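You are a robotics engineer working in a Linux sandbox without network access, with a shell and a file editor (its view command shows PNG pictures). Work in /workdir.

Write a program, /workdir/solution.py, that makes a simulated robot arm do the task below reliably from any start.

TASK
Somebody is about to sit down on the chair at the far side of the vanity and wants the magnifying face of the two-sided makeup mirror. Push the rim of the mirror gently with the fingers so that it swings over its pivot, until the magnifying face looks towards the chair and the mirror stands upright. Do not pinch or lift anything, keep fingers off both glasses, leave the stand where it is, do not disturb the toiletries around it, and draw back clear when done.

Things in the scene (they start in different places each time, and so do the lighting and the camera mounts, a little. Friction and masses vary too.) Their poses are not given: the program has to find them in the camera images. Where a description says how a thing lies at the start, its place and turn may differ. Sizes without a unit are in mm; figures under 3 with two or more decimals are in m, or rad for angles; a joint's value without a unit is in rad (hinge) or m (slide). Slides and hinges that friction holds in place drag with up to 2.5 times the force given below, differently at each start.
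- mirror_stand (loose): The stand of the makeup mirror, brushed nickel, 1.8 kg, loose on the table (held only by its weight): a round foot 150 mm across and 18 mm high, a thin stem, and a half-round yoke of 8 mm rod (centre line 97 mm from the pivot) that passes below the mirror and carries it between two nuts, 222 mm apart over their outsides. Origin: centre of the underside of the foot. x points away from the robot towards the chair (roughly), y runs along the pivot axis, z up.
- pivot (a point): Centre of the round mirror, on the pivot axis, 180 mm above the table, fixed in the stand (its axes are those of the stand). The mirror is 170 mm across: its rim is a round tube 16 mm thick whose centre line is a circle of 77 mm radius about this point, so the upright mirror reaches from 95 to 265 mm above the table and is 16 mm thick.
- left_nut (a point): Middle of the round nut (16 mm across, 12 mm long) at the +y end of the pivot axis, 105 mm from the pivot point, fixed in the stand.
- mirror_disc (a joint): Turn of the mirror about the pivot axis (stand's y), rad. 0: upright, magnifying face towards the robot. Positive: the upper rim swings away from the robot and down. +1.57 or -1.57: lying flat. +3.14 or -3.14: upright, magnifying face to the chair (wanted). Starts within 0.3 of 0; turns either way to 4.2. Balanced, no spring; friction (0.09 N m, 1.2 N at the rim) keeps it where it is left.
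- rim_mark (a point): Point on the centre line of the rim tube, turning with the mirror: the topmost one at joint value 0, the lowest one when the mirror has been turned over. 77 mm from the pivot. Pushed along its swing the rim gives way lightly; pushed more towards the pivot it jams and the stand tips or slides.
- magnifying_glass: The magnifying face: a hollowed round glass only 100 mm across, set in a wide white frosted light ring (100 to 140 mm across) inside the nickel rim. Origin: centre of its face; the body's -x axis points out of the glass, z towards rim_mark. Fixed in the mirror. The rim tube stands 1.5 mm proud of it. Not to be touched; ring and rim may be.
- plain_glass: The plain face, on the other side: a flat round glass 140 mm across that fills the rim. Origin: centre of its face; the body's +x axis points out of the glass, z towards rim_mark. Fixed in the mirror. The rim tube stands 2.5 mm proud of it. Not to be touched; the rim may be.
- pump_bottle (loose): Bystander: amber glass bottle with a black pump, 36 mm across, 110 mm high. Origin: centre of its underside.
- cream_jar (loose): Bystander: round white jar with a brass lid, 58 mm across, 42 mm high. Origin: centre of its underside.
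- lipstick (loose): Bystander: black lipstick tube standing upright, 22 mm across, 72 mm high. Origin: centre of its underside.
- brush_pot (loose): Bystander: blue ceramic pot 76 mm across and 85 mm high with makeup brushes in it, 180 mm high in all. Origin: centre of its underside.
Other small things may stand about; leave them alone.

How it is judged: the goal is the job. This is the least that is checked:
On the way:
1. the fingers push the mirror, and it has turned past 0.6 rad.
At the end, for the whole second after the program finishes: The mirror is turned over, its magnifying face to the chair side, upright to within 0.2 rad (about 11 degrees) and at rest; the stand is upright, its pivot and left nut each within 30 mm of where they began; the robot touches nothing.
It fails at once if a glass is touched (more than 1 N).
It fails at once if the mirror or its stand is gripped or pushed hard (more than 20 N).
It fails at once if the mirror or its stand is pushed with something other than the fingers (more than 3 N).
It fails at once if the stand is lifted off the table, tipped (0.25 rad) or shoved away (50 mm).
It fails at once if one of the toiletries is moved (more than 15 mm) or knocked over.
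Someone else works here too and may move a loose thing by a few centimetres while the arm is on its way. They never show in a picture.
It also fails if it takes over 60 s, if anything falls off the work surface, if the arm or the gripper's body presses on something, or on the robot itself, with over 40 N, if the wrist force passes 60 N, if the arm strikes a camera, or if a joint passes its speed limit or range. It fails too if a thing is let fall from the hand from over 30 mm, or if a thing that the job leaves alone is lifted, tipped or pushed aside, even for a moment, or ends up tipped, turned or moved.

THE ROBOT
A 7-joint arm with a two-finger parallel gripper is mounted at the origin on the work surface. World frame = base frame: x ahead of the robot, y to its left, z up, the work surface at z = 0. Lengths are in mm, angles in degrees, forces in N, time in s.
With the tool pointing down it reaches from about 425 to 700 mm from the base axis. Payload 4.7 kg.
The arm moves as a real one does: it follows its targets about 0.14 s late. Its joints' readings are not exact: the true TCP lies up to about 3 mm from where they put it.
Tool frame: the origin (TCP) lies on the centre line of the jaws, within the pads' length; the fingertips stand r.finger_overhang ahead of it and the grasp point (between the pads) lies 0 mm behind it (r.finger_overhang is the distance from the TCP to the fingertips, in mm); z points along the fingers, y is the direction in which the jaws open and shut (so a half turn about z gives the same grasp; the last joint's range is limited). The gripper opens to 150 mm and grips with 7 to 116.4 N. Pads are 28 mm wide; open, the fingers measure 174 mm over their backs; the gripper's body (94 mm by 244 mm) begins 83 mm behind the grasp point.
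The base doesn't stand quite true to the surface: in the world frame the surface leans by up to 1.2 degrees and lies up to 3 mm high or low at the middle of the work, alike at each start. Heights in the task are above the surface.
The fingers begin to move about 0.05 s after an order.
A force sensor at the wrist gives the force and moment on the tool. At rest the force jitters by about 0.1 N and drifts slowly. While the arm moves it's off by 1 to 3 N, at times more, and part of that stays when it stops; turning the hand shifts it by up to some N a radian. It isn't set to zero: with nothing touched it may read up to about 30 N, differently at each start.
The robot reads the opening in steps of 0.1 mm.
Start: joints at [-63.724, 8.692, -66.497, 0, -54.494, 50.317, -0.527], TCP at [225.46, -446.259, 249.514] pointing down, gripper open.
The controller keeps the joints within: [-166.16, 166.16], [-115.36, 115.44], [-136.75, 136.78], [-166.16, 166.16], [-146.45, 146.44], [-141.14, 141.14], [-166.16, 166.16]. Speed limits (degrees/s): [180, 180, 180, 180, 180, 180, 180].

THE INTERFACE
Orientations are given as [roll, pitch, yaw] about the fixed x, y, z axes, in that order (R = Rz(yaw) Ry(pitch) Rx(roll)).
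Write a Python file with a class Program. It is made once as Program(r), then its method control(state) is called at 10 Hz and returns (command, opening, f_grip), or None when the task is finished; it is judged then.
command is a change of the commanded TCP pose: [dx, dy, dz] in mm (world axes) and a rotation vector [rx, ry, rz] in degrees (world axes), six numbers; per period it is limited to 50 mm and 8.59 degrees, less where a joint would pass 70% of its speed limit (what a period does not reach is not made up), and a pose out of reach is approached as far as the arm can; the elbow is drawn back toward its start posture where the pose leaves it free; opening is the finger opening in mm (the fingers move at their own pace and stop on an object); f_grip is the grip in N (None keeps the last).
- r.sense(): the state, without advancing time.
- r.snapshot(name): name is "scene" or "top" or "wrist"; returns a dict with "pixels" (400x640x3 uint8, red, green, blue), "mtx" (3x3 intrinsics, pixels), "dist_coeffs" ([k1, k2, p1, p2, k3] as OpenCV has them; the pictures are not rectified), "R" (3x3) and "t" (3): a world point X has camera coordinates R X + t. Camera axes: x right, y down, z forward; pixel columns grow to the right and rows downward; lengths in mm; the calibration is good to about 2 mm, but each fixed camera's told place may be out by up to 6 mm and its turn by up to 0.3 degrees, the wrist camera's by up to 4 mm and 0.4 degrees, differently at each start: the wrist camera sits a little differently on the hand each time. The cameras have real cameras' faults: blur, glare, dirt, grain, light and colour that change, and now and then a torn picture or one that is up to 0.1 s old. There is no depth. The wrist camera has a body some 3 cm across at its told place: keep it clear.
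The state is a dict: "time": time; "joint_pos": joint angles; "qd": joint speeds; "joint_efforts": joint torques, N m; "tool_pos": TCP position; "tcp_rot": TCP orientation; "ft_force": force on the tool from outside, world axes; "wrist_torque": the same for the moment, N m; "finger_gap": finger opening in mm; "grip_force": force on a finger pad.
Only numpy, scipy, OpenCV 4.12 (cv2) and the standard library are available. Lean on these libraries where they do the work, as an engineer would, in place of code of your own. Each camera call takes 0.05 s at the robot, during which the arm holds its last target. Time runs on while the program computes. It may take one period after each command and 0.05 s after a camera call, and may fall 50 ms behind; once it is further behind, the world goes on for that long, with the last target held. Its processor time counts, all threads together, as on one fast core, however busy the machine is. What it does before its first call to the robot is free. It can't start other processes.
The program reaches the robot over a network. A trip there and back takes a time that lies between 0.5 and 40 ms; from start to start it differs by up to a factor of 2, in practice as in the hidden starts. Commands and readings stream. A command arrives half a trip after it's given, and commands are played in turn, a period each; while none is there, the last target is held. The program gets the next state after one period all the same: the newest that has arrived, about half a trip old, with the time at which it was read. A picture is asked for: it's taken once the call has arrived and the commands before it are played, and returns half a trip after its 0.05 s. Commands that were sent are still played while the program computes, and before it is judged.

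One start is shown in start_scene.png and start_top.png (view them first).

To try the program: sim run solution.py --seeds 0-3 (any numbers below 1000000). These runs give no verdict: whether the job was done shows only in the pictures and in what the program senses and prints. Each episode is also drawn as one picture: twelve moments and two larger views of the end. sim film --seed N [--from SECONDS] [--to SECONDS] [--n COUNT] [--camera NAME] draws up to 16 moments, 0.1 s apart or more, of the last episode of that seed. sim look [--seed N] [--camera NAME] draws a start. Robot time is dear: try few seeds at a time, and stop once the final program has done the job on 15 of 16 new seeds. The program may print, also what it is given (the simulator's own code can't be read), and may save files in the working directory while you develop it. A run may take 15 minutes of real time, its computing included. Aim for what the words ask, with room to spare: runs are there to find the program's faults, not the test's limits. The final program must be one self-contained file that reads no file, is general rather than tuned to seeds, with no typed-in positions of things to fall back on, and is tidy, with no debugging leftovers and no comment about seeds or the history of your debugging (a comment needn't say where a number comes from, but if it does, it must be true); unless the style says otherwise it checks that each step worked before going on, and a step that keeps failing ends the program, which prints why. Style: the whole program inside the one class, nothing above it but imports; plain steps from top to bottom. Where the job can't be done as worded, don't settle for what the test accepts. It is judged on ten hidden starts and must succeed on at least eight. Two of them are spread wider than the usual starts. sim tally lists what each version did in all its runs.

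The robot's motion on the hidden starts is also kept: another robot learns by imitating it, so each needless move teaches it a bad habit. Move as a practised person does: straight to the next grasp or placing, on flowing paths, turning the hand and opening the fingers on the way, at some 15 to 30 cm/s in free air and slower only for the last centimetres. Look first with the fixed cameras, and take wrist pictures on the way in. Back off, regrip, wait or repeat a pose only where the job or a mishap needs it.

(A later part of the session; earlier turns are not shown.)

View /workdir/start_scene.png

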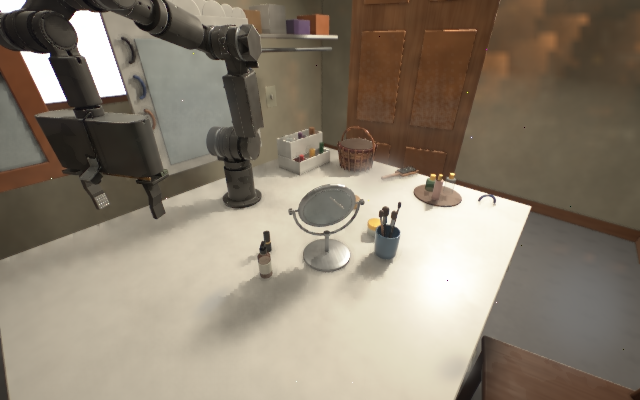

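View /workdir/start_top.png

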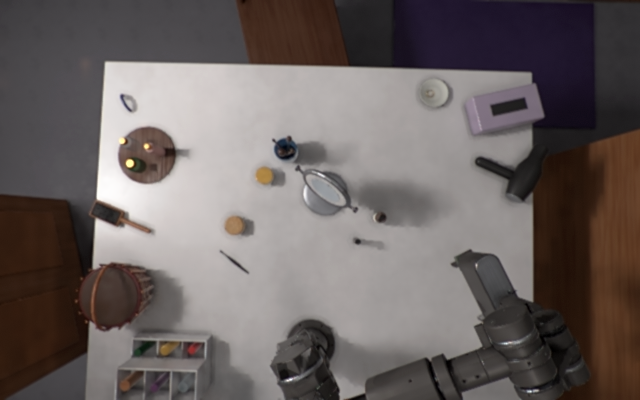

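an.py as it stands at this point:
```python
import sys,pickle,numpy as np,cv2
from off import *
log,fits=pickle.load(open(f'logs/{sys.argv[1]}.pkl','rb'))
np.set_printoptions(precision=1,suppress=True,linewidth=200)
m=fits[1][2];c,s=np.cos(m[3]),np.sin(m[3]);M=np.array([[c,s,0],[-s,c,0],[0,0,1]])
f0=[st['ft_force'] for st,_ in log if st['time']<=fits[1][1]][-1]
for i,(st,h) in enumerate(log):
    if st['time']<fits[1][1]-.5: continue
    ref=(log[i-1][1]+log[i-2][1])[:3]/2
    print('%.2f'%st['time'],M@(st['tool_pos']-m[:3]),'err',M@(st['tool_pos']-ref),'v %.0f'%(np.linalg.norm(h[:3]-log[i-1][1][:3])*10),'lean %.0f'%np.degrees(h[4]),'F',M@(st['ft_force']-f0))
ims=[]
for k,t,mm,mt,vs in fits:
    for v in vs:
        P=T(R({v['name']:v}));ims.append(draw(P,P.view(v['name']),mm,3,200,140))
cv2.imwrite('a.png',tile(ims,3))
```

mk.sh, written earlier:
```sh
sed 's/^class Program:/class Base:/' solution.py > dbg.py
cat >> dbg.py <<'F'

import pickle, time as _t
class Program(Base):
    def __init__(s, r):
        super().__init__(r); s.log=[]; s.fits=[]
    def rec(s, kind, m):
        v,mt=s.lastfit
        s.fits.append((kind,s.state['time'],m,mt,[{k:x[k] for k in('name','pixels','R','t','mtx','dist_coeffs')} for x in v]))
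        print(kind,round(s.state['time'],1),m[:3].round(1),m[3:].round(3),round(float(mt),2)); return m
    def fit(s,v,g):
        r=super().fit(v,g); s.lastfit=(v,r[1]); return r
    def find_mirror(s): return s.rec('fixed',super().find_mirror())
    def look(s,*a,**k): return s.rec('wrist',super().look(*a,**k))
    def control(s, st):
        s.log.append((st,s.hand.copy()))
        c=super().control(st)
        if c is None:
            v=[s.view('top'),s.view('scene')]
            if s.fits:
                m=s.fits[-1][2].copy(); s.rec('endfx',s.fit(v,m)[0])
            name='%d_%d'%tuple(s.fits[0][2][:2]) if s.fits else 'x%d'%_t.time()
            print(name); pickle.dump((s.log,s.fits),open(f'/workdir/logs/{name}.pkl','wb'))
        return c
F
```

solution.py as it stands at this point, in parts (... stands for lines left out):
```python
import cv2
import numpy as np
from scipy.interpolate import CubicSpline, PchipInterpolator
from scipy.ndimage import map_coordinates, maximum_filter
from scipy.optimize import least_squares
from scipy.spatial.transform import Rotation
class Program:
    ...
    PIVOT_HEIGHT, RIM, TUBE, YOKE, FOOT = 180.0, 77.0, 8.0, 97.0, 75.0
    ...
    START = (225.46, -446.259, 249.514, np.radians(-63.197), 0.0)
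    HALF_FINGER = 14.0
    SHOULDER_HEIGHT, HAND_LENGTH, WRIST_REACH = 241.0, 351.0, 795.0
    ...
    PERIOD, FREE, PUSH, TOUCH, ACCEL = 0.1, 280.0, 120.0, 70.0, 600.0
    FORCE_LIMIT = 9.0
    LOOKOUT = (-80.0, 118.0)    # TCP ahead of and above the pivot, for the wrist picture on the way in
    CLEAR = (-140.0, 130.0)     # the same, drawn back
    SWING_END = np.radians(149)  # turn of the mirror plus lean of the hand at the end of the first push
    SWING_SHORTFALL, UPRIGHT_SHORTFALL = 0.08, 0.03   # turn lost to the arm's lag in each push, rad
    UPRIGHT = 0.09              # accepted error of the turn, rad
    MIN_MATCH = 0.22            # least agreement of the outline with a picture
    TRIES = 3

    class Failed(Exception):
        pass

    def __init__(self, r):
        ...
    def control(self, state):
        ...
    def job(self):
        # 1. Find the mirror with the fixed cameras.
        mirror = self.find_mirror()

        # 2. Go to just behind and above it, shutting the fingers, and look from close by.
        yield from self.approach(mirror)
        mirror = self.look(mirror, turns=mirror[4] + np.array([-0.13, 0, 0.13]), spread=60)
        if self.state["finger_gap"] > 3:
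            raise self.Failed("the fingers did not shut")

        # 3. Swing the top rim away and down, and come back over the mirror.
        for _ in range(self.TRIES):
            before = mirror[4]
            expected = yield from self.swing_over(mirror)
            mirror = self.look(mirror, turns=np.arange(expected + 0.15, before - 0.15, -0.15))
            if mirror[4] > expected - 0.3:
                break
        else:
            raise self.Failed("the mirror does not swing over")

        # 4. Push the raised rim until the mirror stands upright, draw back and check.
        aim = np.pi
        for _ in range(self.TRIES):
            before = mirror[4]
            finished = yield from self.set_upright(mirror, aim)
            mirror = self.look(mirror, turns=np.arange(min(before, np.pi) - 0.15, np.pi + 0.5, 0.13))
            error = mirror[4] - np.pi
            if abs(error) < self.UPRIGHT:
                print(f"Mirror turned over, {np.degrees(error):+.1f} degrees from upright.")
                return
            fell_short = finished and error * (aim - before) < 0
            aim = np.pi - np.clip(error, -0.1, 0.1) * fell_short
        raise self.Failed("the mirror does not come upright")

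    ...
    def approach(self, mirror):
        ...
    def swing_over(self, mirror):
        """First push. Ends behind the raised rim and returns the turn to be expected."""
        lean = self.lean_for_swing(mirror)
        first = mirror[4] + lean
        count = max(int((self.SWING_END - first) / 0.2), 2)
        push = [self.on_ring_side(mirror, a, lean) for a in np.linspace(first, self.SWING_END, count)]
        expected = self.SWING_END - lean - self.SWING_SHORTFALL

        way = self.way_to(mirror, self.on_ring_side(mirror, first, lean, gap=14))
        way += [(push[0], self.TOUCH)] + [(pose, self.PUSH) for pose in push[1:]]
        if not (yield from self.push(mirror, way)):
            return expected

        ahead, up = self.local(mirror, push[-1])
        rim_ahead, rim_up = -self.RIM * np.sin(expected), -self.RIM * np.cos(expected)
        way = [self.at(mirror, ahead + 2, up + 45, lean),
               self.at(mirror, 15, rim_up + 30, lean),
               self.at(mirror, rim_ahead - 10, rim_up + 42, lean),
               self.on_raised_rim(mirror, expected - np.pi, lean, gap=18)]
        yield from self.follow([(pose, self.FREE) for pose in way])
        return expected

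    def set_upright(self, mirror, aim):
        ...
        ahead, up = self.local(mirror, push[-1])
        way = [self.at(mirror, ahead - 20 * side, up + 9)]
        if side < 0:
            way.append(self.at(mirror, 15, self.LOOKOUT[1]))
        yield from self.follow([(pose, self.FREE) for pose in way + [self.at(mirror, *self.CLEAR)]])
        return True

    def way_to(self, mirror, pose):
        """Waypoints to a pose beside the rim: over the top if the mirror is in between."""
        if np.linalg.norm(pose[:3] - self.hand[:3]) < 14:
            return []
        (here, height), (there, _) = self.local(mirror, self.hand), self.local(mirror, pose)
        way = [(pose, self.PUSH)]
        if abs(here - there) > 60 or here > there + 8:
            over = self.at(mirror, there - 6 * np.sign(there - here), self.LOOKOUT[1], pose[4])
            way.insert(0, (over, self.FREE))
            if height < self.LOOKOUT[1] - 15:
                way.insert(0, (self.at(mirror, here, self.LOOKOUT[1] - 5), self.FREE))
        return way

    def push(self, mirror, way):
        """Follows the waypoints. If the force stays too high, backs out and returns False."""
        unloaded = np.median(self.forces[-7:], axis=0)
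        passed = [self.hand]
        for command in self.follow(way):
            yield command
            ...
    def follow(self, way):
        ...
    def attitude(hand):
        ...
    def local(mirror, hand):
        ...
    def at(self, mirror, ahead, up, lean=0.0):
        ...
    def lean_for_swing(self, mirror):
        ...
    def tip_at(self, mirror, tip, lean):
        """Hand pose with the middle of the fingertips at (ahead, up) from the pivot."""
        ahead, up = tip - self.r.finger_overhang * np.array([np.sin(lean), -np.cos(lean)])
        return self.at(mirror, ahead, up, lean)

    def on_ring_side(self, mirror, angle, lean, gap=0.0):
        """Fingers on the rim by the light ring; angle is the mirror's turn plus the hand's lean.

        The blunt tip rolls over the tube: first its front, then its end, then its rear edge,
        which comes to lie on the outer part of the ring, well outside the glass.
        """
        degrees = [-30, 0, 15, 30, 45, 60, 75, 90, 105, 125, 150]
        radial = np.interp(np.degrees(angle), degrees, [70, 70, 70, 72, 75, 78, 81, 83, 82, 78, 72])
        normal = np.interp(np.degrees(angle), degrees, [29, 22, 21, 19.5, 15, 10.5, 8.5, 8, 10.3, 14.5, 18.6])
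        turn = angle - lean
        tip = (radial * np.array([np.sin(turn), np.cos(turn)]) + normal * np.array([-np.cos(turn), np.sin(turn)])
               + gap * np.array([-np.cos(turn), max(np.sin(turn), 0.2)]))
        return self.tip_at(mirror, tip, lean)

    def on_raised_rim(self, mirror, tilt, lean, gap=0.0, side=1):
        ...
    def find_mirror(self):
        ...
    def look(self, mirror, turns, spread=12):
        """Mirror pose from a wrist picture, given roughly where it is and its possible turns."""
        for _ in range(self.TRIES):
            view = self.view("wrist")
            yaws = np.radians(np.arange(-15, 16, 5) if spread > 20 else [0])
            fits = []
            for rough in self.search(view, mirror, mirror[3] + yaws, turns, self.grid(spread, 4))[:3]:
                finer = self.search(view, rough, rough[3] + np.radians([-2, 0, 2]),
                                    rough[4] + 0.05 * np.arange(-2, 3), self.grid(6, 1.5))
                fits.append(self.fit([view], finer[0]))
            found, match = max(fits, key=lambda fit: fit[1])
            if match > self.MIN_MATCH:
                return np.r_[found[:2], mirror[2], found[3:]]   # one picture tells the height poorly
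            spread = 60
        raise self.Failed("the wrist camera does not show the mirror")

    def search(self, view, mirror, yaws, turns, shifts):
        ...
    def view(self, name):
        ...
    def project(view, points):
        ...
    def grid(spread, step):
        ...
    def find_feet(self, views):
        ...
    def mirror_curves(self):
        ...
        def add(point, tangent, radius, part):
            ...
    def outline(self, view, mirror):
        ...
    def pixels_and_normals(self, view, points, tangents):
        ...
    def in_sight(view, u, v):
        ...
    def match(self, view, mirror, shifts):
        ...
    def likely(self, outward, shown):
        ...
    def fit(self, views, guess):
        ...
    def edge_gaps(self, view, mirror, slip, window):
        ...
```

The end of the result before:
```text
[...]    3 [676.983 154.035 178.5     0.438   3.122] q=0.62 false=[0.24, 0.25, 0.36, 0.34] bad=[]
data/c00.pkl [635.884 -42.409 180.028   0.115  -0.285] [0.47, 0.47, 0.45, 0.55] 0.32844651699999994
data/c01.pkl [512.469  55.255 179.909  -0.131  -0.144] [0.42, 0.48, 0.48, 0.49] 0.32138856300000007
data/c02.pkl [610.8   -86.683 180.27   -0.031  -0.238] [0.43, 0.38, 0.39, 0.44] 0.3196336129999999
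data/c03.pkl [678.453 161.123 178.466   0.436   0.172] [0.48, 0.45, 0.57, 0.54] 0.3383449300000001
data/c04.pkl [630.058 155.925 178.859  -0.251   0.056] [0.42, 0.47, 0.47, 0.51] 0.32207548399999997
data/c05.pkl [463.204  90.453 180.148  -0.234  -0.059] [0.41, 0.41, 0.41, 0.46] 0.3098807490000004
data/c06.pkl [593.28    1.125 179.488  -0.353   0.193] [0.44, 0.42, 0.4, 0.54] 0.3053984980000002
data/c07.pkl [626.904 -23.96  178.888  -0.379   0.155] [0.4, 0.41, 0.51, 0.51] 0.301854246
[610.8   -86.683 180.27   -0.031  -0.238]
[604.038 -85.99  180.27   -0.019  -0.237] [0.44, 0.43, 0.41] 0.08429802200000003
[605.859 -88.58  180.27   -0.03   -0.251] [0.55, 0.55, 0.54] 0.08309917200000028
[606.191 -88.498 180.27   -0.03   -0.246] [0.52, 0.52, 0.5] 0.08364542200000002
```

```bash
cd /workdir; cat > clr.py <<'E'
import sys,pickle,numpy as np
from scipy.interpolate import CubicSpline
from scipy.spatial.transform import Rotation as Ro
def box(x0,x1,z0,z1):
    u=np.linspace(0,1,120)
    return np.vstack([np.c_[x0+(x1-x0)*u,0*u+z] for z in(z0,z1)]+[np.c_[0*u+x,z0+(z1-z0)*u] for x in(x0,x1)])
FI=box(-14,14,-11,45);BO=box(-47,47,83,200)
def loc(P,th): return P@np.array([np.sin(th),np.cos(th)]),P@np.array([-np.cos(th),np.sin(th)])
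def seg(r,h,R,H): return np.hypot(np.maximum(abs(r)-R,0),h-H).min()
def solid(P,th):
    r,h=loc(P,th);return min((np.hypot(abs(r)-77,h)-8).min(),(np.hypot(np.maximum(abs(r)-70,0),np.maximum(abs(h-.5)-6,0))-.01).min())
def run(f,off=(0,0)):
    log,fits=pickle.load(open(f,'rb'));m=fits[1][2];e=np.array([np.cos(m[3]),np.sin(m[3]),0])
    T=np.array([s['time'] for s,_ in log]);k=np.r_[True,np.diff(T)>0];X=[]
    for s,_ in log:
        d=s['tool_pos']-m[:3];z=Ro.from_euler('xyz',s['tcp_rot'],degrees=True).as_matrix()[:,2];X.append([d@e+off[0],d[2]+off[1],np.arcsin(z@e)])
    sp=CubicSpline(T[k],np.array(X)[k]);th=m[4];gm=gp=b=99;mid=None
    for t in np.arange(fits[1][1],T[-1],.015):
        x,z,l=sp(t);M=np.array([[np.cos(l),np.sin(l)],[-np.sin(l),np.cos(l)]]);F=FI@M+[x,z]
        while solid(F,th)<0: th+=.002
        r,h=loc(F,th);gm=min(gm,seg(r,h,50,6.5));gp=min(gp,seg(r,h,70,-5.5));b=min(b,solid(BO@M+[x,z],th))
        if t<fits[2][1]: mid=th
    return gm,gp,b,mid-fits[2][2][4],th-np.pi,fits[3][2][4]-np.pi
if __name__=='__main__':
  for f in sys.argv[1:]:
    w=np.array([run(f,o) for o in((5,0),(-5,0),(0,5),(0,-5))])
    print(f,'mag %.1f plain %.1f body %.1f | model-seen mid %.2f end model %.2f seen %.2f'%run(f),'| 5mm off: mag %.1f plain %.1f body %.1f'%tuple(w[:,:3].min(0)))
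E
python3 clr.py logs/512_55.pkl logs/678_160.pkl logs/593_1.pkl logs/635_-42.pkl
python3 - <<'E'
s=open('solution.py').read()
def rep(a,b):
    global s
    assert s.count(a)==1,a
    s=s.replace(a,b)
rep('''        way = [self.at(mirror, ahead + 2, up + 45, lean),
''','''        way = [self.on_ring_side(mirror, self.SWING_END, lean, gap=20),   # squarely off the ring
               self.at(mirror, ahead + 14, up + 60, lean),
''')
rep("MIN_MATCH = 0.22","MIN_MATCH = 0.3 ")
rep('''            spread = 60
        raise''','''            spread = 80
        raise''')
rep("0, 0.13]), spread=60)","0, 0.13]), spread=64)")
open('solution.py','w').write(s)
E
sh mk.sh; mkdir -p old; mv logs/* old/; sim run dbg.py --seeds 10-13; python3 clr.py logs/*.pkl
```

```text
logs/512_55.pkl mag 3.3 plain 2.4 body 23.2 | model-seen mid 0.03 end model 0.01 seen -0.02 | 5mm off: mag 1.5 plain 1.9 body 16.0
logs/678_160.pkl mag 4.8 plain 2.5 body 24.0 | model-seen mid 0.07 end model 0.00 seen -0.02 | 5mm off: mag 2.4 plain 1.9 body 17.7
logs/593_1.pkl mag 2.5 plain 2.4 body 23.9 | model-seen mid 0.08 end model 0.02 seen -0.01 | 5mm off: mag 1.1 plain 1.9 body 16.9
logs/635_-42.pkl mag 2.3 plain 2.4 body 24.6 | model-seen mid 0.08 end model 0.02 seen 0.00 | 5mm off: mag 0.9 plain 1.9 body 17.6
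seed 10: ran (11.51 s, 0.29 s of it while the program computed)
  peaks (forces smoothed over 0.04 s; joint_speed as a share of its limit): {'wrist_N': 4.02, 'joint_speed': 0.21}
  printed:
    fixed 0.0 [ 602.4 -100.5  179.4] [-0.497 -0.092] 0.56 z 178.2
    wrist 2.8 [ 602.3 -103.9  179.4] [-0.523 -0.146] 0.67 z 175.9
    wrist 7.6 [ 602.2 -103.3  179.4] [-0.52   2.493] 0.5 z 177.3
    wrist 10.1 [ 601.  -102.3  179.4] [-0.52   3.121] 0.58 z 176.9
    Mirror turned over, -1.2 degrees from upright.
    endfx 10.1 [603.1 -99.  176.3] [-0.524  3.133] 0.56 z 176.3
    602_-100
seed 11: ran (11.93 s, 0.34 s of it while the program computed)
  peaks (forces smoothed over 0.04 s; joint_speed as a share of its limit): {'wrist_N': 6.22, 'joint_speed': 0.23}
  printed:
    fixed 0.0 [497.4  24.4 178.1] [-0.544  0.309] 0.52 z 175.1
    wrist 3.0 [501.7  22.1 178.1] [-0.55  0.3 ] 0.47 z 176.6
    wrist 8.0 [508.1  17.3 178.1] [-0.52   2.658] 0.5 z 178.5
    wrist 10.4 [506.4  16.6 178.1] [-0.519  3.118] 0.54 z 177.3
    Mirror turned over, -1.3 degrees from upright.
    endfx 10.4 [501.1  22.5 171.7] [-0.526  3.14 ] 0.54 z 171.7
    497_24
seed 12: ran (12.0 s, 0.33 s of it while the program computed)
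  peaks (forces smoothed over 0.04 s; joint_speed as a share of its limit): {'wrist_N': 4.28, 'joint_speed': 0.27}
  printed:
    fixed 0.0 [454.  195.5 178.3] [0.111 0.164] 0.48 z 172.8
    wrist 3.3 [454.5 196.4 178.3] [0.105 0.126] 0.56 z 180.5
    wrist 8.1 [454.  196.1 178.3] [0.109 2.485] 0.46 z 179.6
    wrist 10.5 [454.3 195.6 178.3] [0.103 3.15 ] 0.53 z 180.5
    Mirror turned over, +0.5 degrees from upright.
    endfx 10.5 [456.5 193.5 175.8] [0.092 3.198] 0.44 z 175.8
    453_195
seed 13: ran (12.52 s, 0.34 s of it while the program computed)
  peaks (forces smoothed over 0.04 s; joint_speed as a share of its limit): {'wrist_N': 3.43, 'joint_speed': 0.22}
  printed:
    fixed 0.0 [615.3 189.6 179.7] [-0.312 -0.108] 0.49 z 179.0
    wrist 3.6 [616.9 187.2 179.7] [-0.336 -0.136] 0.57 z 178.0
    wrist 8.5 [616.  187.4 179.7] [-0.332  2.453] 0.41 z 177.0
    wrist 11.1 [616.  187.8 179.7] [-0.339  3.135] 0.5 z 182.3
    Mirror turned over, -0.4 degrees from upright.
    endfx 11.1 [615.5 185.9 179.7] [-0.305  3.15 ] 0.45 z 179.7
    615_189
seed 10 drawn, picture: /workdir/pics/film_19_10.png
seed 11 drawn, picture: /workdir/pics/film_19_11.png
seed 12 drawn, picture: /workdir/pics/film_19_12.png
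seed 13 drawn, picture: /workdir/pics/film_19_13.png
4 run
logs/453_195.pkl mag 8.8 plain 2.5 body 24.8 | model-seen mid 0.06 end model 0.01 seen 0.01 | 5mm off: mag 6.4 plain 2.0 body 18.5
logs/497_24.pkl mag 8.9 plain 1.7 body 25.5 | model-seen mid -0.12 end model 0.12 seen -0.02 | 5mm off: mag 6.4 plain 1.1 body 19.5
logs/602_-100.pkl mag 8.9 plain 2.5 body 26.0 | model-seen mid 0.04 end model 0.01 seen -0.02 | 5mm off: mag 6.3 plain 2.0 body 19.9
logs/615_189.pkl mag 8.8 plain 2.5 body 25.7 | model-seen mid 0.08 end model 0.01 seen -0.01 | 5mm off: mag 6.3 plain 2.0 body 19.7
```

```bash
cd /workdir; python3 an.py 497_24 | head -42; sim film --seed 11 --from 3.6 --to 6.0 --n 16 --camera wrist
```

View /workdir/a.png

```text
2.52 [ -71.8 -104.8  115.5] err [-3.9 -6.5 -0.9] v 265 lean 0 F [-2.2 -0.5  1.6]
2.62 [-76.4 -78.6 116.1] err [-3.8 -6.8 -0.8] v 229 lean 0 F [-2.2 -1.   0.3]
2.73 [-81.3 -53.3 116.5] err [-4.6 -5.9 -0.9] v 172 lean 0 F [-0.2  0.1 -0.6]
2.83 [-87.4 -30.1 116.8] err [-7.2 -2.4 -0.9] v 115 lean 0 F [-3.5  6.2  0.6]
2.92 [-89.4 -16.4 116.9] err [-6.8 -2.8 -0.9] v 57 lean 0 F [-1.5  0.7  0.5]
3.02 [-89.5  -6.5 117.4] err [-5.4 -1.4 -0.5] v 14 lean 0 F [0. 0. 0.]
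3.27 [-86.6  -0.9 117.9] err [-1.9  0.6 -0.1] v 15 lean 0 F [-1.3  0.1 -0.6]
3.37 [-85.7  -0.2 118.2] err [-1.6  0.6 -0. ] v 57 lean 0 F [-2.5  0.7 -0.7]
3.47 [-82.1  -0.1 119.3] err [-1.4  0.7  0. ] v 115 lean 0 F [-1.8  0.2  0.6]
3.57 [-73.9  -0.  121.7] err [-1.5  0.6 -0.1] v 158 lean 0 F [-1.9 -0.6  0.1]
3.67 [-61.2   0.1 125.1] err [-2.   0.6 -0.3] v 154 lean 0 F [-3.4  0.2  0.7]
3.77 [-46.4   0.3 127.7] err [-2.5  0.7 -0.6] v 123 lean 0 F [-1.7  0.2  0.4]
3.87 [-32.8   0.5 127.3] err [-2.4  0.6 -0.5] v 106 lean 0 F [-0.7  0.5 -0. ]
3.97 [-22.3  -0.  122.1] err [-0.9 -0.  -0. ] v 133 lean 0 F [-0.4  1.2 -0.7]
4.07 [-14.8  -1.1 116.3] err [ 3.  -1.1  5.2] v 121 lean 0 F [-0.3 -0.5  1.6]
4.17 [-12.5  -2.9 103.6] err [ 3.8 -2.9  5. ] v 87 lean 0 F [-0.5 -2.2 -2.6]
4.27 [-13.1  -1.7  93.3] err [-0.9 -1.7  3.8] v 85 lean 0 F [-3.4 -0.2 -2.3]
4.37 [-8.5  2.8 87.3] err [-3.6  2.8  1.8] v 80 lean 0 F [-1.3  3.4  0.2]
4.47 [-1.6  0.3 80.7] err [-4.8  0.3 -3.5] v 95 lean 0 F [-2.3 -0.3 -2.5]
4.57 [ 7.2  0.2 80.2] err [-4.6  0.2 -3.5] v 112 lean 0 F [-5.3 -0.8 -3.8]
4.67 [17.6 -0.1 79.3] err [-4.5 -0.1 -3. ] v 118 lean 0 F [-5.5  0.4 -3.4]
4.77 [29.9  0.1 77.8] err [-3.2  0.1 -1.1] v 117 lean 0 F [-6.4  0.2 -1.3]
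4.87 [41.7  0.2 74. ] err [-1.9  0.2  0.3] v 117 lean 0 F [-3.7  0.2  0.6]
4.97 [51.8  0.  68.2] err [-1.3  0.   1. ] v 117 lean 0 F [-2.2 -0.5  1.2]
5.07 [59.9 -0.4 60.9] err [-1.9 -0.4  1.5] v 117 lean 0 F [-4.8  0.1  1.8]
5.17 [67.9 -0.6 52.2] err [-1.5 -0.6  1.7] v 117 lean 0 F [-3.2  0.7  1.6]
5.27 [76.   0.3 44.8] err [0.5 0.3 4.2] v 117 lean 0 F [-2.4 -0.8  2.3]
5.37 [82.1  1.  35.8] err [2.1 1.  6. ] v 117 lean 0 F [-2.8 -0.1  3. ]
5.47 [85.3  1.  23.1] err [2.9 1.  4.8] v 117 lean 0 F [-1.   0.7  1.8]
5.57 [86.3  0.9 10.4] err [3.8 0.9 3.7] v 117 lean 0 F [-0.2  0.6  2.5]
5.67 [84.9  0.6 -3.3] err [4.8 0.6 1.3] v 117 lean 0 F [-0.9  1.4  1.9]
5.77 [ 80.4   0.2 -16.8] err [ 4.7  0.2 -1.4] v 117 lean 0 F [ 0.  -0.   1.6]
5.87 [ 74.7  -0.  -26.6] err [ 5.2 -0.  -1.3] v 101 lean 0 F [-0.2  0.7  4. ]
5.97 [ 67.8  -0.2 -34.8] err [ 5.6 -0.2 -1.4] v 57 lean 0 F [-1.2 -0.4  2.8]
6.07 [ 61.9  -0.3 -40.1] err [ 5.6 -0.3 -1.3] v 14 lean 0 F [-0.7 -0.7  3. ]
6.17 [ 58.8  -0.2 -41.8] err [ 5.3 -0.2 -0.9] v 15 lean 0 F [ 0.8 -0.6  0.8]
6.27 [ 58.3  -0.5 -41.8] err [ 4.7 -0.5 -0.7] v 59 lean 0 F [ 1.4  1.  -0.3]
6.37 [ 58.1  -0.6 -41.5] err [ 1.1 -0.6 -1.9] v 105 lean 0 F [ 1.3  0.2 -2. ]
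6.47 [ 56.8  -1.6 -37.3] err [-7.3 -1.6 -1.8] v 119 lean 0 F [-4.6 -1.8 -0.5]
6.57 [ 64.7  -0.3 -29.8] err [-6.9 -0.3 -2.3] v 147 lean 0 F [-0.8 -0.2 -0.9]
6.67 [ 71.7  -0.1 -18. ] err [-2.8 -0.1 -2.9] v 200 lean 0 F [-0.   1.4 -1.8]
6.77 [71.6 -2.6 -3.9] err [-0.5 -2.6 -5.9] v 252 lean 0 F [-0.2  1.5 -1.6]
picture: /workdir/pics/part_1_11.png
```

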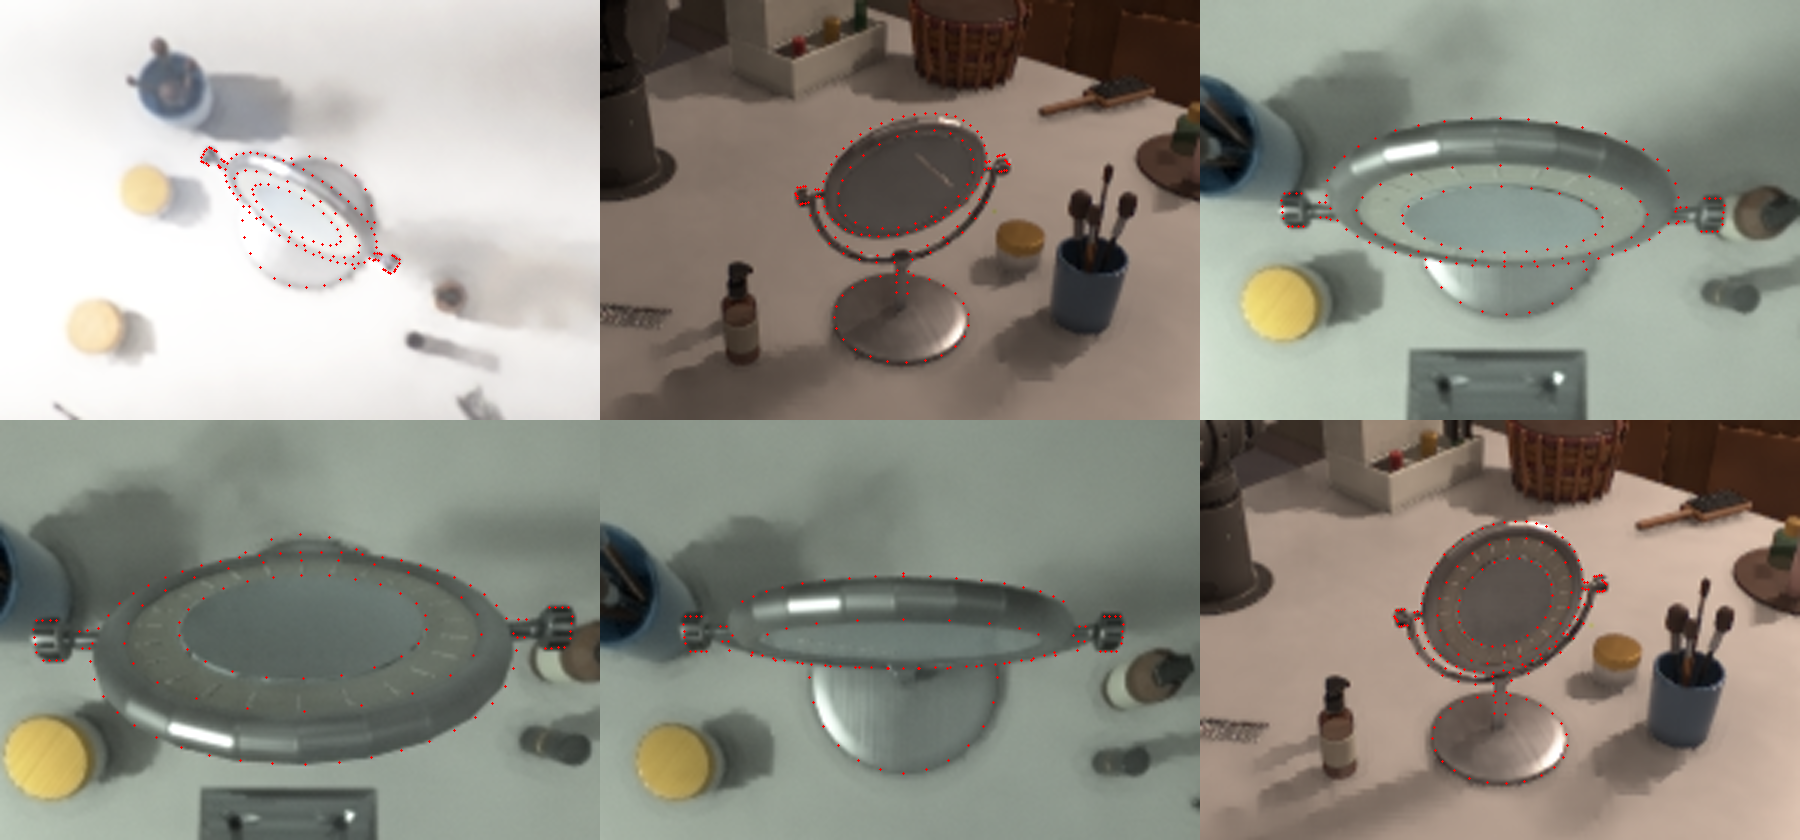

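```bash
cd /workdir; python3 - <<'E'
s=open('solution.py').read()
def rep(a,b):
    global s
    assert s.count(a)==1,a
    s=s.replace(a,b)
def between(a,b,new):
    global s
    i=s.index(a);j=s.index(b,i) if b else len(s); s=s[:i]+new+s[j:]
rep("[70, 70, 70, 72, 75, 78, 81, 83, 82, 78, 72]","[71, 74, 76, 77, 78, 79, 81, 82, 81, 77, 72]")
rep("[29, 22, 21, 19.5, 15, 10.5, 8.5, 8, 10.3, 14.5, 18.6]","[29, 22, 21, 16, 10.5, 8, 7.5, 8, 10.3, 14.5, 18.6]")
rep('''        The blunt tip rolls over the tube: first its front, then its end, then its rear edge,
        which comes to lie on the outer part of the ring, well outside the glass.
''','''        The blunt tip rolls over the tube: first its front, then its end, then its rear edge,
        which comes to lie on the outer part of the ring, well outside the glass. The front edge
        keeps to the crest of the tube, as from inside it would hook on and drag the stand.
''')
rep('''                return np.r_[found[:2], mirror[2], found[3:]]   # one picture tells the height poorly
''','''                found[2] = (found[2] + mirror[2]) / 2   # one picture tells the height poorly
                return found
''')
between('    def way_to','    def push(','''    def way_to(self, mirror, pose):
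        """Waypoints to a pose beside the top rim, keeping above the mirror where it is in the way."""
        if np.linalg.norm(pose[:3] - self.hand[:3]) < 14:
            return []
        (here, height), (there, _) = self.local(mirror, self.hand), self.local(mirror, pose)
        rim = self.RIM * np.sin(mirror[4]) * np.sign(np.cos(mirror[4]))
        way = [(pose, self.PUSH)]
        if there > rim or here > there + 8:
            over = self.at(mirror, there - 6 * np.sign(there - here), self.LOOKOUT[1], pose[4])
            if height > self.LOOKOUT[1] - 15:
                way.insert(0, (over, self.FREE))
        return way

''')
open('solution.py','w').write(s)
E
sed -n 1,215p solution.py
```

```text
import cv2
import numpy as np
from scipy.interpolate import CubicSpline, PchipInterpolator
from scipy.ndimage import map_coordinates, maximum_filter
from scipy.optimize import least_squares
from scipy.spatial.transform import Rotation


class Program:
    """Turns the makeup mirror over with two pushes of the shut fingers.

    The first push takes the top rim away and down, on the side of the light ring, for as
    long as the gripper's body stays clear of the mirror. The second brings the rim that has
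    come up behind the hand to the top.

    A mirror pose is [x, y, z of the pivot, yaw of the stand, turn of the mirror] (mm, rad).
    A hand pose is [x, y, z of the TCP, yaw, lean of the fingers away from the robot].
    """

    # Mirror (mm)
    PIVOT_HEIGHT, RIM, TUBE, YOKE, FOOT = 180.0, 77.0, 8.0, 97.0, 75.0
    # Robot: the commanded pose at the start, the fingertips, and how far the wrist may reach
    START = (225.46, -446.259, 249.514, np.radians(-63.197), 0.0)
    HALF_FINGER = 14.0
    SHOULDER_HEIGHT, HAND_LENGTH, WRIST_REACH = 241.0, 351.0, 795.0
    # Motion (mm, s, N)
    PERIOD, FREE, PUSH, TOUCH, ACCEL = 0.1, 280.0, 120.0, 70.0, 600.0
    FORCE_LIMIT = 9.0
    LOOKOUT = (-80.0, 118.0)    # TCP ahead of and above the pivot, for the wrist picture on the way in
    CLEAR = (-140.0, 130.0)     # the same, drawn back
    SWING_END = np.radians(149)  # turn of the mirror plus lean of the hand at the end of the first push
    SWING_SHORTFALL, UPRIGHT_SHORTFALL = 0.08, 0.03   # turn lost to the arm's lag in each push, rad
    UPRIGHT = 0.09              # accepted error of the turn, rad
    MIN_MATCH = 0.3             # least agreement of the outline with a picture
    TRIES = 3

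    class Failed(Exception):
        pass

    def __init__(self, r):
        self.r = r
        self.hand = np.array(self.START)
        self.state = None
        self.forces = []
        self.curves = self.mirror_curves()
        self.steps = self.job()

    def control(self, state):
        self.state = state
        self.forces.append(state["ft_force"])
        try:
            command = next(self.steps)
        except StopIteration:
            return None
        except self.Failed as why:
            print("Stopped:", why)
            return None
        return command, 0.0, 20.0

    # ---------------------------------------------------------------- the job

    def job(self):
        # 1. Find the mirror with the fixed cameras.
        mirror = self.find_mirror()

        # 2. Go to just behind and above it, shutting the fingers, and look from close by.
        yield from self.approach(mirror)
        mirror = self.look(mirror, turns=mirror[4] + np.array([-0.13, 0, 0.13]), spread=64)
        if self.state["finger_gap"] > 3:
            raise self.Failed("the fingers did not shut")

        # 3. Swing the top rim away and down, and come back over the mirror.
        for _ in range(self.TRIES):
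            before = mirror[4]
            expected = yield from self.swing_over(mirror)
            mirror = self.look(mirror, turns=np.arange(expected + 0.15, before - 0.15, -0.15))
            if mirror[4] > expected - 0.3:
                break
        else:
            raise self.Failed("the mirror does not swing over")

        # 4. Push the raised rim until the mirror stands upright, draw back and check.
        aim = np.pi
        for _ in range(self.TRIES):
            before = mirror[4]
            finished = yield from self.set_upright(mirror, aim)
            mirror = self.look(mirror, turns=np.arange(min(before, np.pi) - 0.15, np.pi + 0.5, 0.13))
            error = mirror[4] - np.pi
            if abs(error) < self.UPRIGHT:
                print(f"Mirror turned over, {np.degrees(error):+.1f} degrees from upright.")
                return
            fell_short = finished and error * (aim - before) < 0
            aim = np.pi - np.clip(error, -0.1, 0.1) * fell_short
        raise self.Failed("the mirror does not come upright")

    # ---------------------------------------------------------------- moves

    def approach(self, mirror):
        goal = self.at(mirror, *self.LOOKOUT)
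        middle = (self.hand + goal) / 2
        middle[2] = goal[2] - 10
        yield from self.follow([(middle, self.FREE), (goal, self.FREE)])

    def swing_over(self, mirror):
        """First push. Ends behind the raised rim and returns the turn to be expected."""
        lean = self.lean_for_swing(mirror)
        first = mirror[4] + lean
        count = max(int((self.SWING_END - first) / 0.2), 2)
        push = [self.on_ring_side(mirror, a, lean) for a in np.linspace(first, self.SWING_END, count)]
        expected = self.SWING_END - lean - self.SWING_SHORTFALL

        way = self.way_to(mirror, self.on_ring_side(mirror, first, lean, gap=14))
        way += [(push[0], self.TOUCH)] + [(pose, self.PUSH) for pose in push[1:]]
        if not (yield from self.push(mirror, way)):
            return expected

        ahead, up = self.local(mirror, push[-1])
        rim_ahead, rim_up = -self.RIM * np.sin(expected), -self.RIM * np.cos(expected)
        way = [self.on_ring_side(mirror, self.SWING_END, lean, gap=20),   # squarely off the ring
               self.at(mirror, ahead + 14, up + 60, lean),
               self.at(mirror, 15, rim_up + 30, lean),
               self.at(mirror, rim_ahead - 10, rim_up + 42, lean),
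               self.on_raised_rim(mirror, expected - np.pi, lean, gap=18)]
        yield from self.follow([(pose, self.FREE) for pose in way])
        return expected

    def set_upright(self, mirror, aim):
        """Second push, from whichever side the top rim leans to. Ends drawn back."""
        side = 1 if mirror[4] < aim else -1
        first, last = mirror[4] - np.pi, aim - np.pi + side * self.UPRIGHT_SHORTFALL
        leans = np.linspace(self.hand[4] if first < -0.3 else 0.0, 0.0, 4)
        push = [self.on_raised_rim(mirror, tilt, lean, side=side)
                for tilt, lean in zip(np.linspace(first, last, 4), leans)]

        way = self.way_to(mirror, self.on_raised_rim(mirror, first, leans[0], gap=14, side=side))
        if not (yield from self.push(mirror, way + [(pose, self.TOUCH) for pose in push])):
            return False

        ahead, up = self.local(mirror, push[-1])
        way = [self.at(mirror, ahead - 20 * side, up + 9)]
        if side < 0:
            way.append(self.at(mirror, 15, self.LOOKOUT[1]))
        yield from self.follow([(pose, self.FREE) for pose in way + [self.at(mirror, *self.CLEAR)]])
        return True

    def way_to(self, mirror, pose):
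        """Waypoints to a pose beside the top rim, keeping above the mirror where it is in the way."""
        if np.linalg.norm(pose[:3] - self.hand[:3]) < 14:
            return []
        (here, height), (there, _) = self.local(mirror, self.hand), self.local(mirror, pose)
        rim = self.RIM * np.sin(mirror[4]) * np.sign(np.cos(mirror[4]))
        way = [(pose, self.PUSH)]
        if there > rim or here > there + 8:
            over = self.at(mirror, there - 6 * np.sign(there - here), self.LOOKOUT[1], pose[4])
            if height > self.LOOKOUT[1] - 15:
                way.insert(0, (over, self.FREE))
        return way

    def push(self, mirror, way):
        """Follows the waypoints. If the force stays too high, backs out and returns False."""
        unloaded = np.median(self.forces[-7:], axis=0)
        passed = [self.hand]
        for command in self.follow(way):
            yield command
            passed.append(self.hand)
            if np.linalg.norm(self.forces[-2:] - unloaded, axis=1).min() > self.FORCE_LIMIT:
                break
        else:
            return True

        print("Pushing too hard; backing off to look again.")
        back = passed[max(len(passed) - 6, 0)]
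        above = self.at(mirror, self.local(mirror, back)[0], self.LOOKOUT[1], back[4])
        for pose in back, above, self.at(mirror, *self.CLEAR):
            yield from self.follow([(pose, self.PUSH)])
        return False

    def follow(self, way):
        """Moves from rest to rest along a spline through (hand pose, speed) waypoints."""
        poses = np.array([self.hand] + [pose for pose, _ in way])
        knots = np.r_[0, np.cumsum(np.linalg.norm(np.diff(poses[:, :3], axis=0), axis=1) + 1e-3)]
        path = CubicSpline(knots, poses[:, :3], bc_type="natural")
        angles = PchipInterpolator(knots, poses[:, 3:])

        # Fastest speed that the waypoints, the bends and the acceleration allow.
        s = np.linspace(0, knots[-1], 200)
        length = np.r_[0, np.cumsum(np.linalg.norm(np.diff(path(s), axis=0), axis=1) + 1e-6)]
        bend = np.linalg.norm(path(s, 2), axis=1) + 1e-6
        speed = np.interp(s, knots, [way[0][1]] + [v for _, v in way])
        speed = np.minimum(speed, np.sqrt(self.ACCEL / bend))
        speed = np.minimum(speed, 0.8 / (np.linalg.norm(angles(s, 1), axis=1) + 1e-9))
        speed[[0, -1]] = 0
        speed = np.sqrt((speed ** 2 + 2 * self.ACCEL * abs(length[:, None] - length)).min(axis=1))
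        time = np.r_[0, np.cumsum(2 * np.diff(length) / (speed[1:] + speed[:-1]))]
        s = np.interp(np.linspace(0, time[-1], int(np.ceil(time[-1] / self.PERIOD)) + 1), time, s)
        s = np.convolve(np.r_[s, s[-1]], [0.5, 0.5], "valid")   # softens the start and the stop

        for target in np.c_[path(s), angles(s)]:
            turn = self.attitude(target) * self.attitude(self.hand).inv()
            command = np.r_[target[:3] - self.hand[:3], turn.as_rotvec(degrees=True)]
            self.hand = target
            yield command

    # ---------------------------------------------------------------- hand poses

    @staticmethod
    def attitude(hand):
        """Fingers down, jaws along the pivot axis, wrist camera on the chair's side."""
        return Rotation.from_euler("ZY", [hand[3], np.pi - hand[4]])

    @staticmethod
    def local(mirror, hand):
        """How far the TCP is ahead of and above the pivot."""
        d = hand[:3] - mirror[:3]
        return d[0] * np.cos(mirror[3]) + d[1] * np.sin(mirror[3]), d[2]
```

```bash
cd /workdir; python3 - <<'E'
s=open('solution.py').read()
def rep(a,b):
    global s
    assert s.count(a)==1,a
    s=s.replace(a,b)
def between(a,b,new):
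    global s
    i=s.index(a);j=s.index(b,i) if b else len(s); s=s[:i]+new+s[j:]
between('    def job(','    # ---------------------------------------------------------------- moves','''    def job(self):
        # 1. Find the mirror with the fixed cameras.
        mirror = self.find_mirror()

        # 2. Go to just behind and above it, shutting the fingers, and see where it is now.
        yield from self.approach(mirror)
        mirror = self.look(mirror, mirror[4] + np.array([-0.13, 0, 0.13]), wide=True)
        if self.state["finger_gap"] > 3:
            raise self.Failed("the fingers did not shut")

        # 3. Swing the top rim away and down, come back over the mirror and check.
        for _ in range(self.TRIES):
            lean = self.lean_for_swing(mirror)
            expected = self.SWING_END - lean - self.SWING_SHORTFALL
            smooth = yield from self.swing_over(mirror, lean)
            if smooth:
                yield from self.come_back(mirror, lean, expected)
            mirror = self.look(mirror, np.arange(expected + 0.15, mirror[4] - 0.15, -0.15), wide=not smooth)
            if mirror[4] > expected - 0.3:
                break
        else:
            raise self.Failed("the mirror does not swing over")

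        # 4. Push the raised rim until the mirror stands upright, draw back and check.
        aim = np.pi
        for _ in range(self.TRIES):
            before = mirror[4]
            smooth = yield from self.set_upright(mirror, aim)
            mirror = self.look(mirror, np.arange(min(before, np.pi) - 0.15, np.pi + 0.5, 0.13), wide=not smooth)
            error = mirror[4] - np.pi
            if abs(error) < self.UPRIGHT:
                print(f"Mirror turned over, {np.degrees(error):+.1f} degrees from upright.")
                return
            fell_short = smooth and error * (aim - before) < 0
            aim = np.pi - np.clip(error, -0.1, 0.1) if fell_short else np.pi
        raise self.Failed("the mirror does not come upright")

''')
between('    def swing_over(','    def set_upright','''    def swing_over(self, mirror, lean):
        """First push, along the arc of the top rim. Returns whether it went smoothly."""
        first = mirror[4] + lean
        count = max(int((self.SWING_END - first) / 0.2), 2)
        arc = [self.on_ring_side(mirror, a, lean) for a in np.linspace(first, self.SWING_END, count)]
        way = self.way_to(mirror, self.on_ring_side(mirror, first, lean, gap=14))
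        way += [(arc[0], self.TOUCH)] + [(pose, self.PUSH) for pose in arc[1:]]
        return (yield from self.push(mirror, way))

    def come_back(self, mirror, lean, turn):
        """Squarely off the ring, so as not to skim the glass, then over the raised rim to behind it."""
        ahead, up = self.local(mirror, self.hand)
        rim_ahead, rim_up = -self.RIM * np.sin(turn), -self.RIM * np.cos(turn)
        way = [self.on_ring_side(mirror, self.SWING_END, lean, gap=20),
               self.at(mirror, ahead + 14, up + 60, lean),
               self.at(mirror, 15, rim_up + 30, lean),
               self.at(mirror, rim_ahead - 10, rim_up + 42, lean),
               self.on_raised_rim(mirror, turn - np.pi, lean, gap=18)]
        yield from self.follow([(pose, self.FREE) for pose in way])

''')
rep('''"""Second push, from whichever side the top rim leans to. Ends drawn back."""''','''"""Second push, from the side the top rim leans to, and away. Returns whether it went smoothly."""''')
rep('''        push = [self.on_raised_rim(mirror, tilt, lean, side=side)
                for tilt''','''        arc = [self.on_raised_rim(mirror, tilt, lean, side=side)
               for tilt''')
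rep("(pose, self.TOUCH) for pose in push]","(pose, self.TOUCH) for pose in arc]")
rep("ahead, up = self.local(mirror, push[-1])","ahead, up = self.local(mirror, self.hand)")
between('        rim = self.RIM * np.sin(mirror[4])','    def push(','''        top_rim = self.RIM * np.sin(mirror[4]) * np.sign(np.cos(mirror[4]))
        high = height > self.LOOKOUT[1] - 15
        way = []
        if there > top_rim and not high:
            way.append((self.at(mirror, here, self.LOOKOUT[1] - 10), self.FREE))
        if there > top_rim or (high and here > there + 8):
            way.append((self.at(mirror, there - 6 * np.sign(there - here), self.LOOKOUT[1], pose[4]), self.FREE))
        return way + [(pose, self.PUSH)]

''')
between('    def look(','            fits = []','''    def look(self, mirror, turns, wide):
        """Mirror pose from a wrist picture, given where it was last seen and its possible turns.

        A wide look allows for the stand having been moved by some centimetres since.
        """
        for attempt in range(self.TRIES):
            view = self.view("wrist")
            spread = 80 if attempt else 64 if wide else 12
            yaws = np.radians(np.arange(-15, 16, 5) if wide or attempt else [0])
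''')
rep('''            spread = 80
        raise''','''        raise''')
between('    # Mirror (mm)','    class Failed','''    # Mirror, mm: height of the pivot and radii
    PIVOT_HEIGHT, RIM, TUBE, YOKE, FOOT = 180.0, 77.0, 8.0, 97.0, 75.0

    # Robot, mm
    START = (225.46, -446.259, 249.514, np.radians(-63.197), 0.0)   # hand pose the commands add to
    HALF_FINGER = 14.0
    SHOULDER_HEIGHT, HAND_LENGTH, WRIST_REACH = 241.0, 351.0, 795.0

    # Motion
    PERIOD = 0.1
    FREE, PUSH, TOUCH = 280.0, 120.0, 70.0   # speeds, mm/s
    ACCEL = 600.0                  # mm/s^2
    FORCE_LIMIT = 9.0              # N
    LOOKOUT = (-80.0, 118.0)       # TCP ahead of and above the pivot for the picture on the way in
    CLEAR = (-140.0, 130.0)        # the same, drawn back
    SWING_END = np.radians(149)    # mirror's turn plus hand's lean at the end of the first push
    SWING_SHORTFALL = 0.08         # turn lost to the arm's lag in the first push, rad
    UPRIGHT_SHORTFALL = 0.03       # and in the second

    # Checks
    UPRIGHT = 0.09                 # accepted error of the turn, rad
    MIN_MATCH = 0.3                # least agreement of the outline with a picture
    TRIES = 3

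''')
open('solution.py','w').write(s)
E
sh mk.sh; mv logs/* old/; sim run dbg.py --seeds 11,2 ; python3 clr.py logs/*.pkl; for f in logs/*; do python3 an.py $(basename $f .pkl) | sed -n 8,26p; echo; done; mv logs/* old/
cp dbg.py inj.py; cat >> inj.py <<'E'
    n=0
    def set_upright(s,m,aim):
        s.n+=1
        return (yield from super().set_upright(m,aim+{1:-.2,2:.1}.get(s.n,0)))
    def swing_over(s,m,lean):
        g=super().swing_over(m,lean);i=0;first=not hasattr(s,'once');s.once=1
        while True:
            i+=1
            if first and i==22: s.forces[-1]=s.forces[-1]+20;s.forces[-2]=s.forces[-2]+20
            try: c=next(g)
            except StopIteration as e: return e.value
            yield c
E
sim run inj.py --seeds 14; python3 clr.py logs/*.pkl
```

```text
seed 11: ran (11.72 s, 0.33 s of it while the program computed)
  peaks (forces smoothed over 0.04 s; joint_speed as a share of its limit): {'wrist_N': 3.75, 'joint_speed': 0.23}
  printed:
    fixed 0.0 [497.4  24.4 178.1] [-0.544  0.309] 0.52 z 175.1
    wrist 3.0 [501.7  22.1 177.3] [-0.55  0.3 ] 0.47 z 176.6
    wrist 7.8 [501.5  22.8 175.8] [-0.545  2.542] 0.51 z 176.1
    wrist 10.2 [499.7  22.4 176.7] [-0.545  3.118] 0.54 z 177.7
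    Mirror turned over, -1.3 degrees from upright.
    endfx 10.2 [495.2  27.6 172.5] [-0.554  3.141] 0.54 z 172.5
    497_24
seed 2: ran (11.78 s, 0.28 s of it while the program computed)
  peaks (forces smoothed over 0.04 s; joint_speed as a share of its limit): {'wrist_N': 3.98, 'joint_speed': 0.23}
  printed:
    fixed 0.0 [512.5  55.3 179.9] [-0.133 -0.141] 0.49 z 179.6
    wrist 3.0 [508.5  51.4 179.6] [-0.165 -0.068] 0.63 z 179.4
    wrist 7.8 [508.2  52.  177.4] [-0.164  2.533] 0.5 z 175.2
    wrist 10.3 [507.   50.8 177.7] [-0.164  3.119] 0.55 z 177.8
    Mirror turned over, -1.3 degrees from upright.
    endfx 10.3 [510.5  55.8 178.7] [-0.147  3.087] 0.5 z 178.7
    512_55
seed 2 drawn, picture: /workdir/pics/film_21_2.png
seed 11 drawn, picture: /workdir/pics/film_21_11.png
2 run
logs/497_24.pkl mag 8.5 plain 2.4 body 25.7 | model-seen mid 0.00 end model 0.01 seen -0.02 | 5mm off: mag 6.0 plain 1.8 body 19.4
logs/512_55.pkl mag 8.1 plain 2.5 body 24.4 | model-seen mid 0.03 end model 0.01 seen -0.02 | 5mm off: mag 5.7 plain 1.8 body 18.2
3.36 [-85.7  -0.2 118.6] err [-1.6  0.6 -0. ] v 60 lean 0 F [-2.5  0.6 -0.5]
3.46 [-81.9   0.  117.6] err [-1.3  0.8  0.2] v 105 lean 0 F [-1.6  0.   0.8]
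3.56 [-74.3   0.  115.2] err [-1.5  0.6  0.3] v 120 lean 0 F [-2.4 -0.6  0.7]
3.66 [-63.9  -0.1 111.7] err [-1.8  0.4  0.3] v 120 lean 0 F [-2.7  0.1  0.5]
3.76 [-52.5  -0.  107.9] err [-1.7  0.3  0.3] v 120 lean 0 F [-2.   0.5 -0.3]
3.86 [-41.2  -0.1 104.1] err [-1.8  0.1  0.3] v 120 lean 0 F [-0.9  0.7 -0.9]
3.96 [-29.8  -0.1 100.4] err [-1.8  0.   0.4] v 118 lean 0 F [-1.3  1.1 -0.3]
4.06 [-18.5  -0.   96.6] err [-1.8  0.   0.4] v 101 lean 0 F [-1.2 -0.2 -0.8]
4.16 [-8.2 -0.  93. ] err [-1.8 -0.   0.4] v 82 lean 0 F [-1.1 -0.8 -1.7]
4.26 [ 0.7 -0.1 90.4] err [-1.7 -0.1  0.3] v 87 lean 0 F [-1.8  0.5 -1.8]
4.36 [ 8.5 -0.2 88.7] err [-2.1 -0.2  0.3] v 106 lean 0 F [-3.5  1.   0.6]
4.46 [17.6 -0.2 86.7] err [-2.5 -0.2  0.2] v 118 lean 0 F [-4.6  0.2  0.7]
4.56 [28.7  0.2 83.7] err [-2.   0.2  0.4] v 120 lean 0 F [-4.2 -0.8  1. ]
4.66 [39.7  0.3 78.7] err [-1.6  0.3  0.9] v 120 lean 0 F [-3.7 -0.1  2.2]
4.76 [48.9  0.1 71.8] err [-2.1  0.1  1. ] v 120 lean 0 F [-3.8  1.5  0.9]
4.86 [57.  -0.2 63.9] err [-2.7 -0.2  1.2] v 120 lean 0 F [-3.1  1.6  2. ]
4.96 [65.  -0.4 54.8] err [-2.4 -0.4  1.3] v 120 lean 0 F [-2.1 -0.5  1.1]
5.06 [73.6  0.4 47.4] err [-0.2  0.4  3.9] v 120 lean 0 F [-3.6 -2.4  2.1]
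5.16 [80.2  1.  38.4] err [1.7 1.  5.8] v 120 lean 0 F [-3.2  0.2  3. ]

3.32 [-77.7   2.7 117.6] err [-1.5  0.8 -0. ] v 56 lean 0 F [-0.8  0.6  0.2]
3.42 [-76.    2.6 115.9] err [-2.  1.  1.] v 100 lean 0 F [-2.   0.9  0.5]
3.52 [-69.3   2.6 112.5] err [-0.1  1.4  3.7] v 115 lean 0 F [-0.6  2.2  0.9]
3.62 [-61.6   2.  105.4] err [0.5 1.3 4.6] v 115 lean 0 F [-1.7 -0.1  0.4]
3.72 [-54.    1.   96.3] err [-0.4  0.7  3.2] v 110 lean 0 F [-0.9  0.2  0.2]
3.82 [-46.1   0.1  87.6] err [-2.   0.1  0.5] v 91 lean 0 F [-0.7  1.6  1.1]
3.92 [-38.8  -0.7  80.3] err [-4.1 -0.7 -3.4] v 78 lean 0 F [-1.4  1.7 -1.5]
4.02 [-27.9  -0.   81.2] err [-1.5 -0.  -2.2] v 93 lean 0 F [ 0.1  1.8 -1.1]
4.12 [-21.4  -0.2  83.5] err [-3.2 -0.2 -2.1] v 109 lean 0 F [-5.1  1.1 -2.3]
4.22 [-11.8  -0.3  86.2] err [-3.2 -0.3 -2.2] v 116 lean 0 F [-3.6  1.1 -1.4]
4.32 [-0.7 -0.2 87.8] err [-3.2 -0.1 -1.7] v 116 lean 0 F [-3.4  1.1  0.2]
4.42 [10.9 -0.1 87.1] err [-3.1 -0.1 -1.1] v 115 lean 0 F [-4.7  0.3  0.1]
4.52 [22.9  0.1 85. ] err [-2.2  0.1 -0.3] v 116 lean 0 F [-4.   1.3  3.2]
4.62 [34.1  0.2 81.3] err [-1.6  0.2  0.5] v 116 lean 0 F [-2.5  0.4  3.3]
4.72 [44.   0.1 75.5] err [-1.6  0.1  0.6] v 116 lean 0 F [-1.8  0.7  3.1]
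4.82 [52.9  0.1 68.4] err [-1.7  0.1  0.8] v 116 lean 0 F [-1.8  3.   1.5]
4.92 [60.2  0.1 60.6] err [-2.5  0.1  1.2] v 116 lean 0 F [-2.3  1.7  1.7]
5.02 [67.1 -0.  51.4] err [-2.6 -0.   1.2] v 116 lean 0 F [-3.2  1.4  0.7]
5.12 [74.6 -0.  43.1] err [-0.9 -0.   2.9] v 116 lean 0 F [-2.5 -0.1  0.5]

seed 14: ran (23.59 s, 0.55 s of it while the program computed)
  peaks (forces smoothed over 0.04 s; joint_speed as a share of its limit): {'wrist_N': 3.86, 'joint_speed': 0.36}
  printed:
    fixed 0.0 [ 614.8 -146.   178.9] [-0.157  0.011] 0.55 z 176.8
    wrist 2.6 [ 616.8 -153.2  177.9] [-0.174 -0.005] 0.64 z 176.8
    Pushing too hard; backing off to look again.
    wrist 8.4 [ 616.7 -152.9  175.6] [-0.173  1.587] 0.45 z 174.3
    wrist 13.3 [ 615.9 -152.5  174.6] [-0.17   2.518] 0.48 z 173.7
    wrist 15.4 [ 615.3 -153.1  176.1] [-0.173  2.935] 0.61 z 177.5
    wrist 18.4 [ 616.7 -152.9  175.7] [-0.178  3.309] 0.5 z 176.2
    wrist 22.1 [ 615.2 -153.   176.8] [-0.174  3.128] 0.58 z 177.6
    Mirror turned over, -0.8 degrees from upright.
    endfx 22.1 [ 614.5 -146.5  176.1] [-0.161  3.128] 0.56 z 176.1
    614_-146
seed 14 drawn, picture: /workdir/pics/film_22_14.png
1 run
logs/614_-146.pkl mag 9.0 plain 0.6 body 22.6 | model-seen mid 0.03 end model 0.76 seen -0.62 | 5mm off: mag 6.4 plain 0.0 body 16.5
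```

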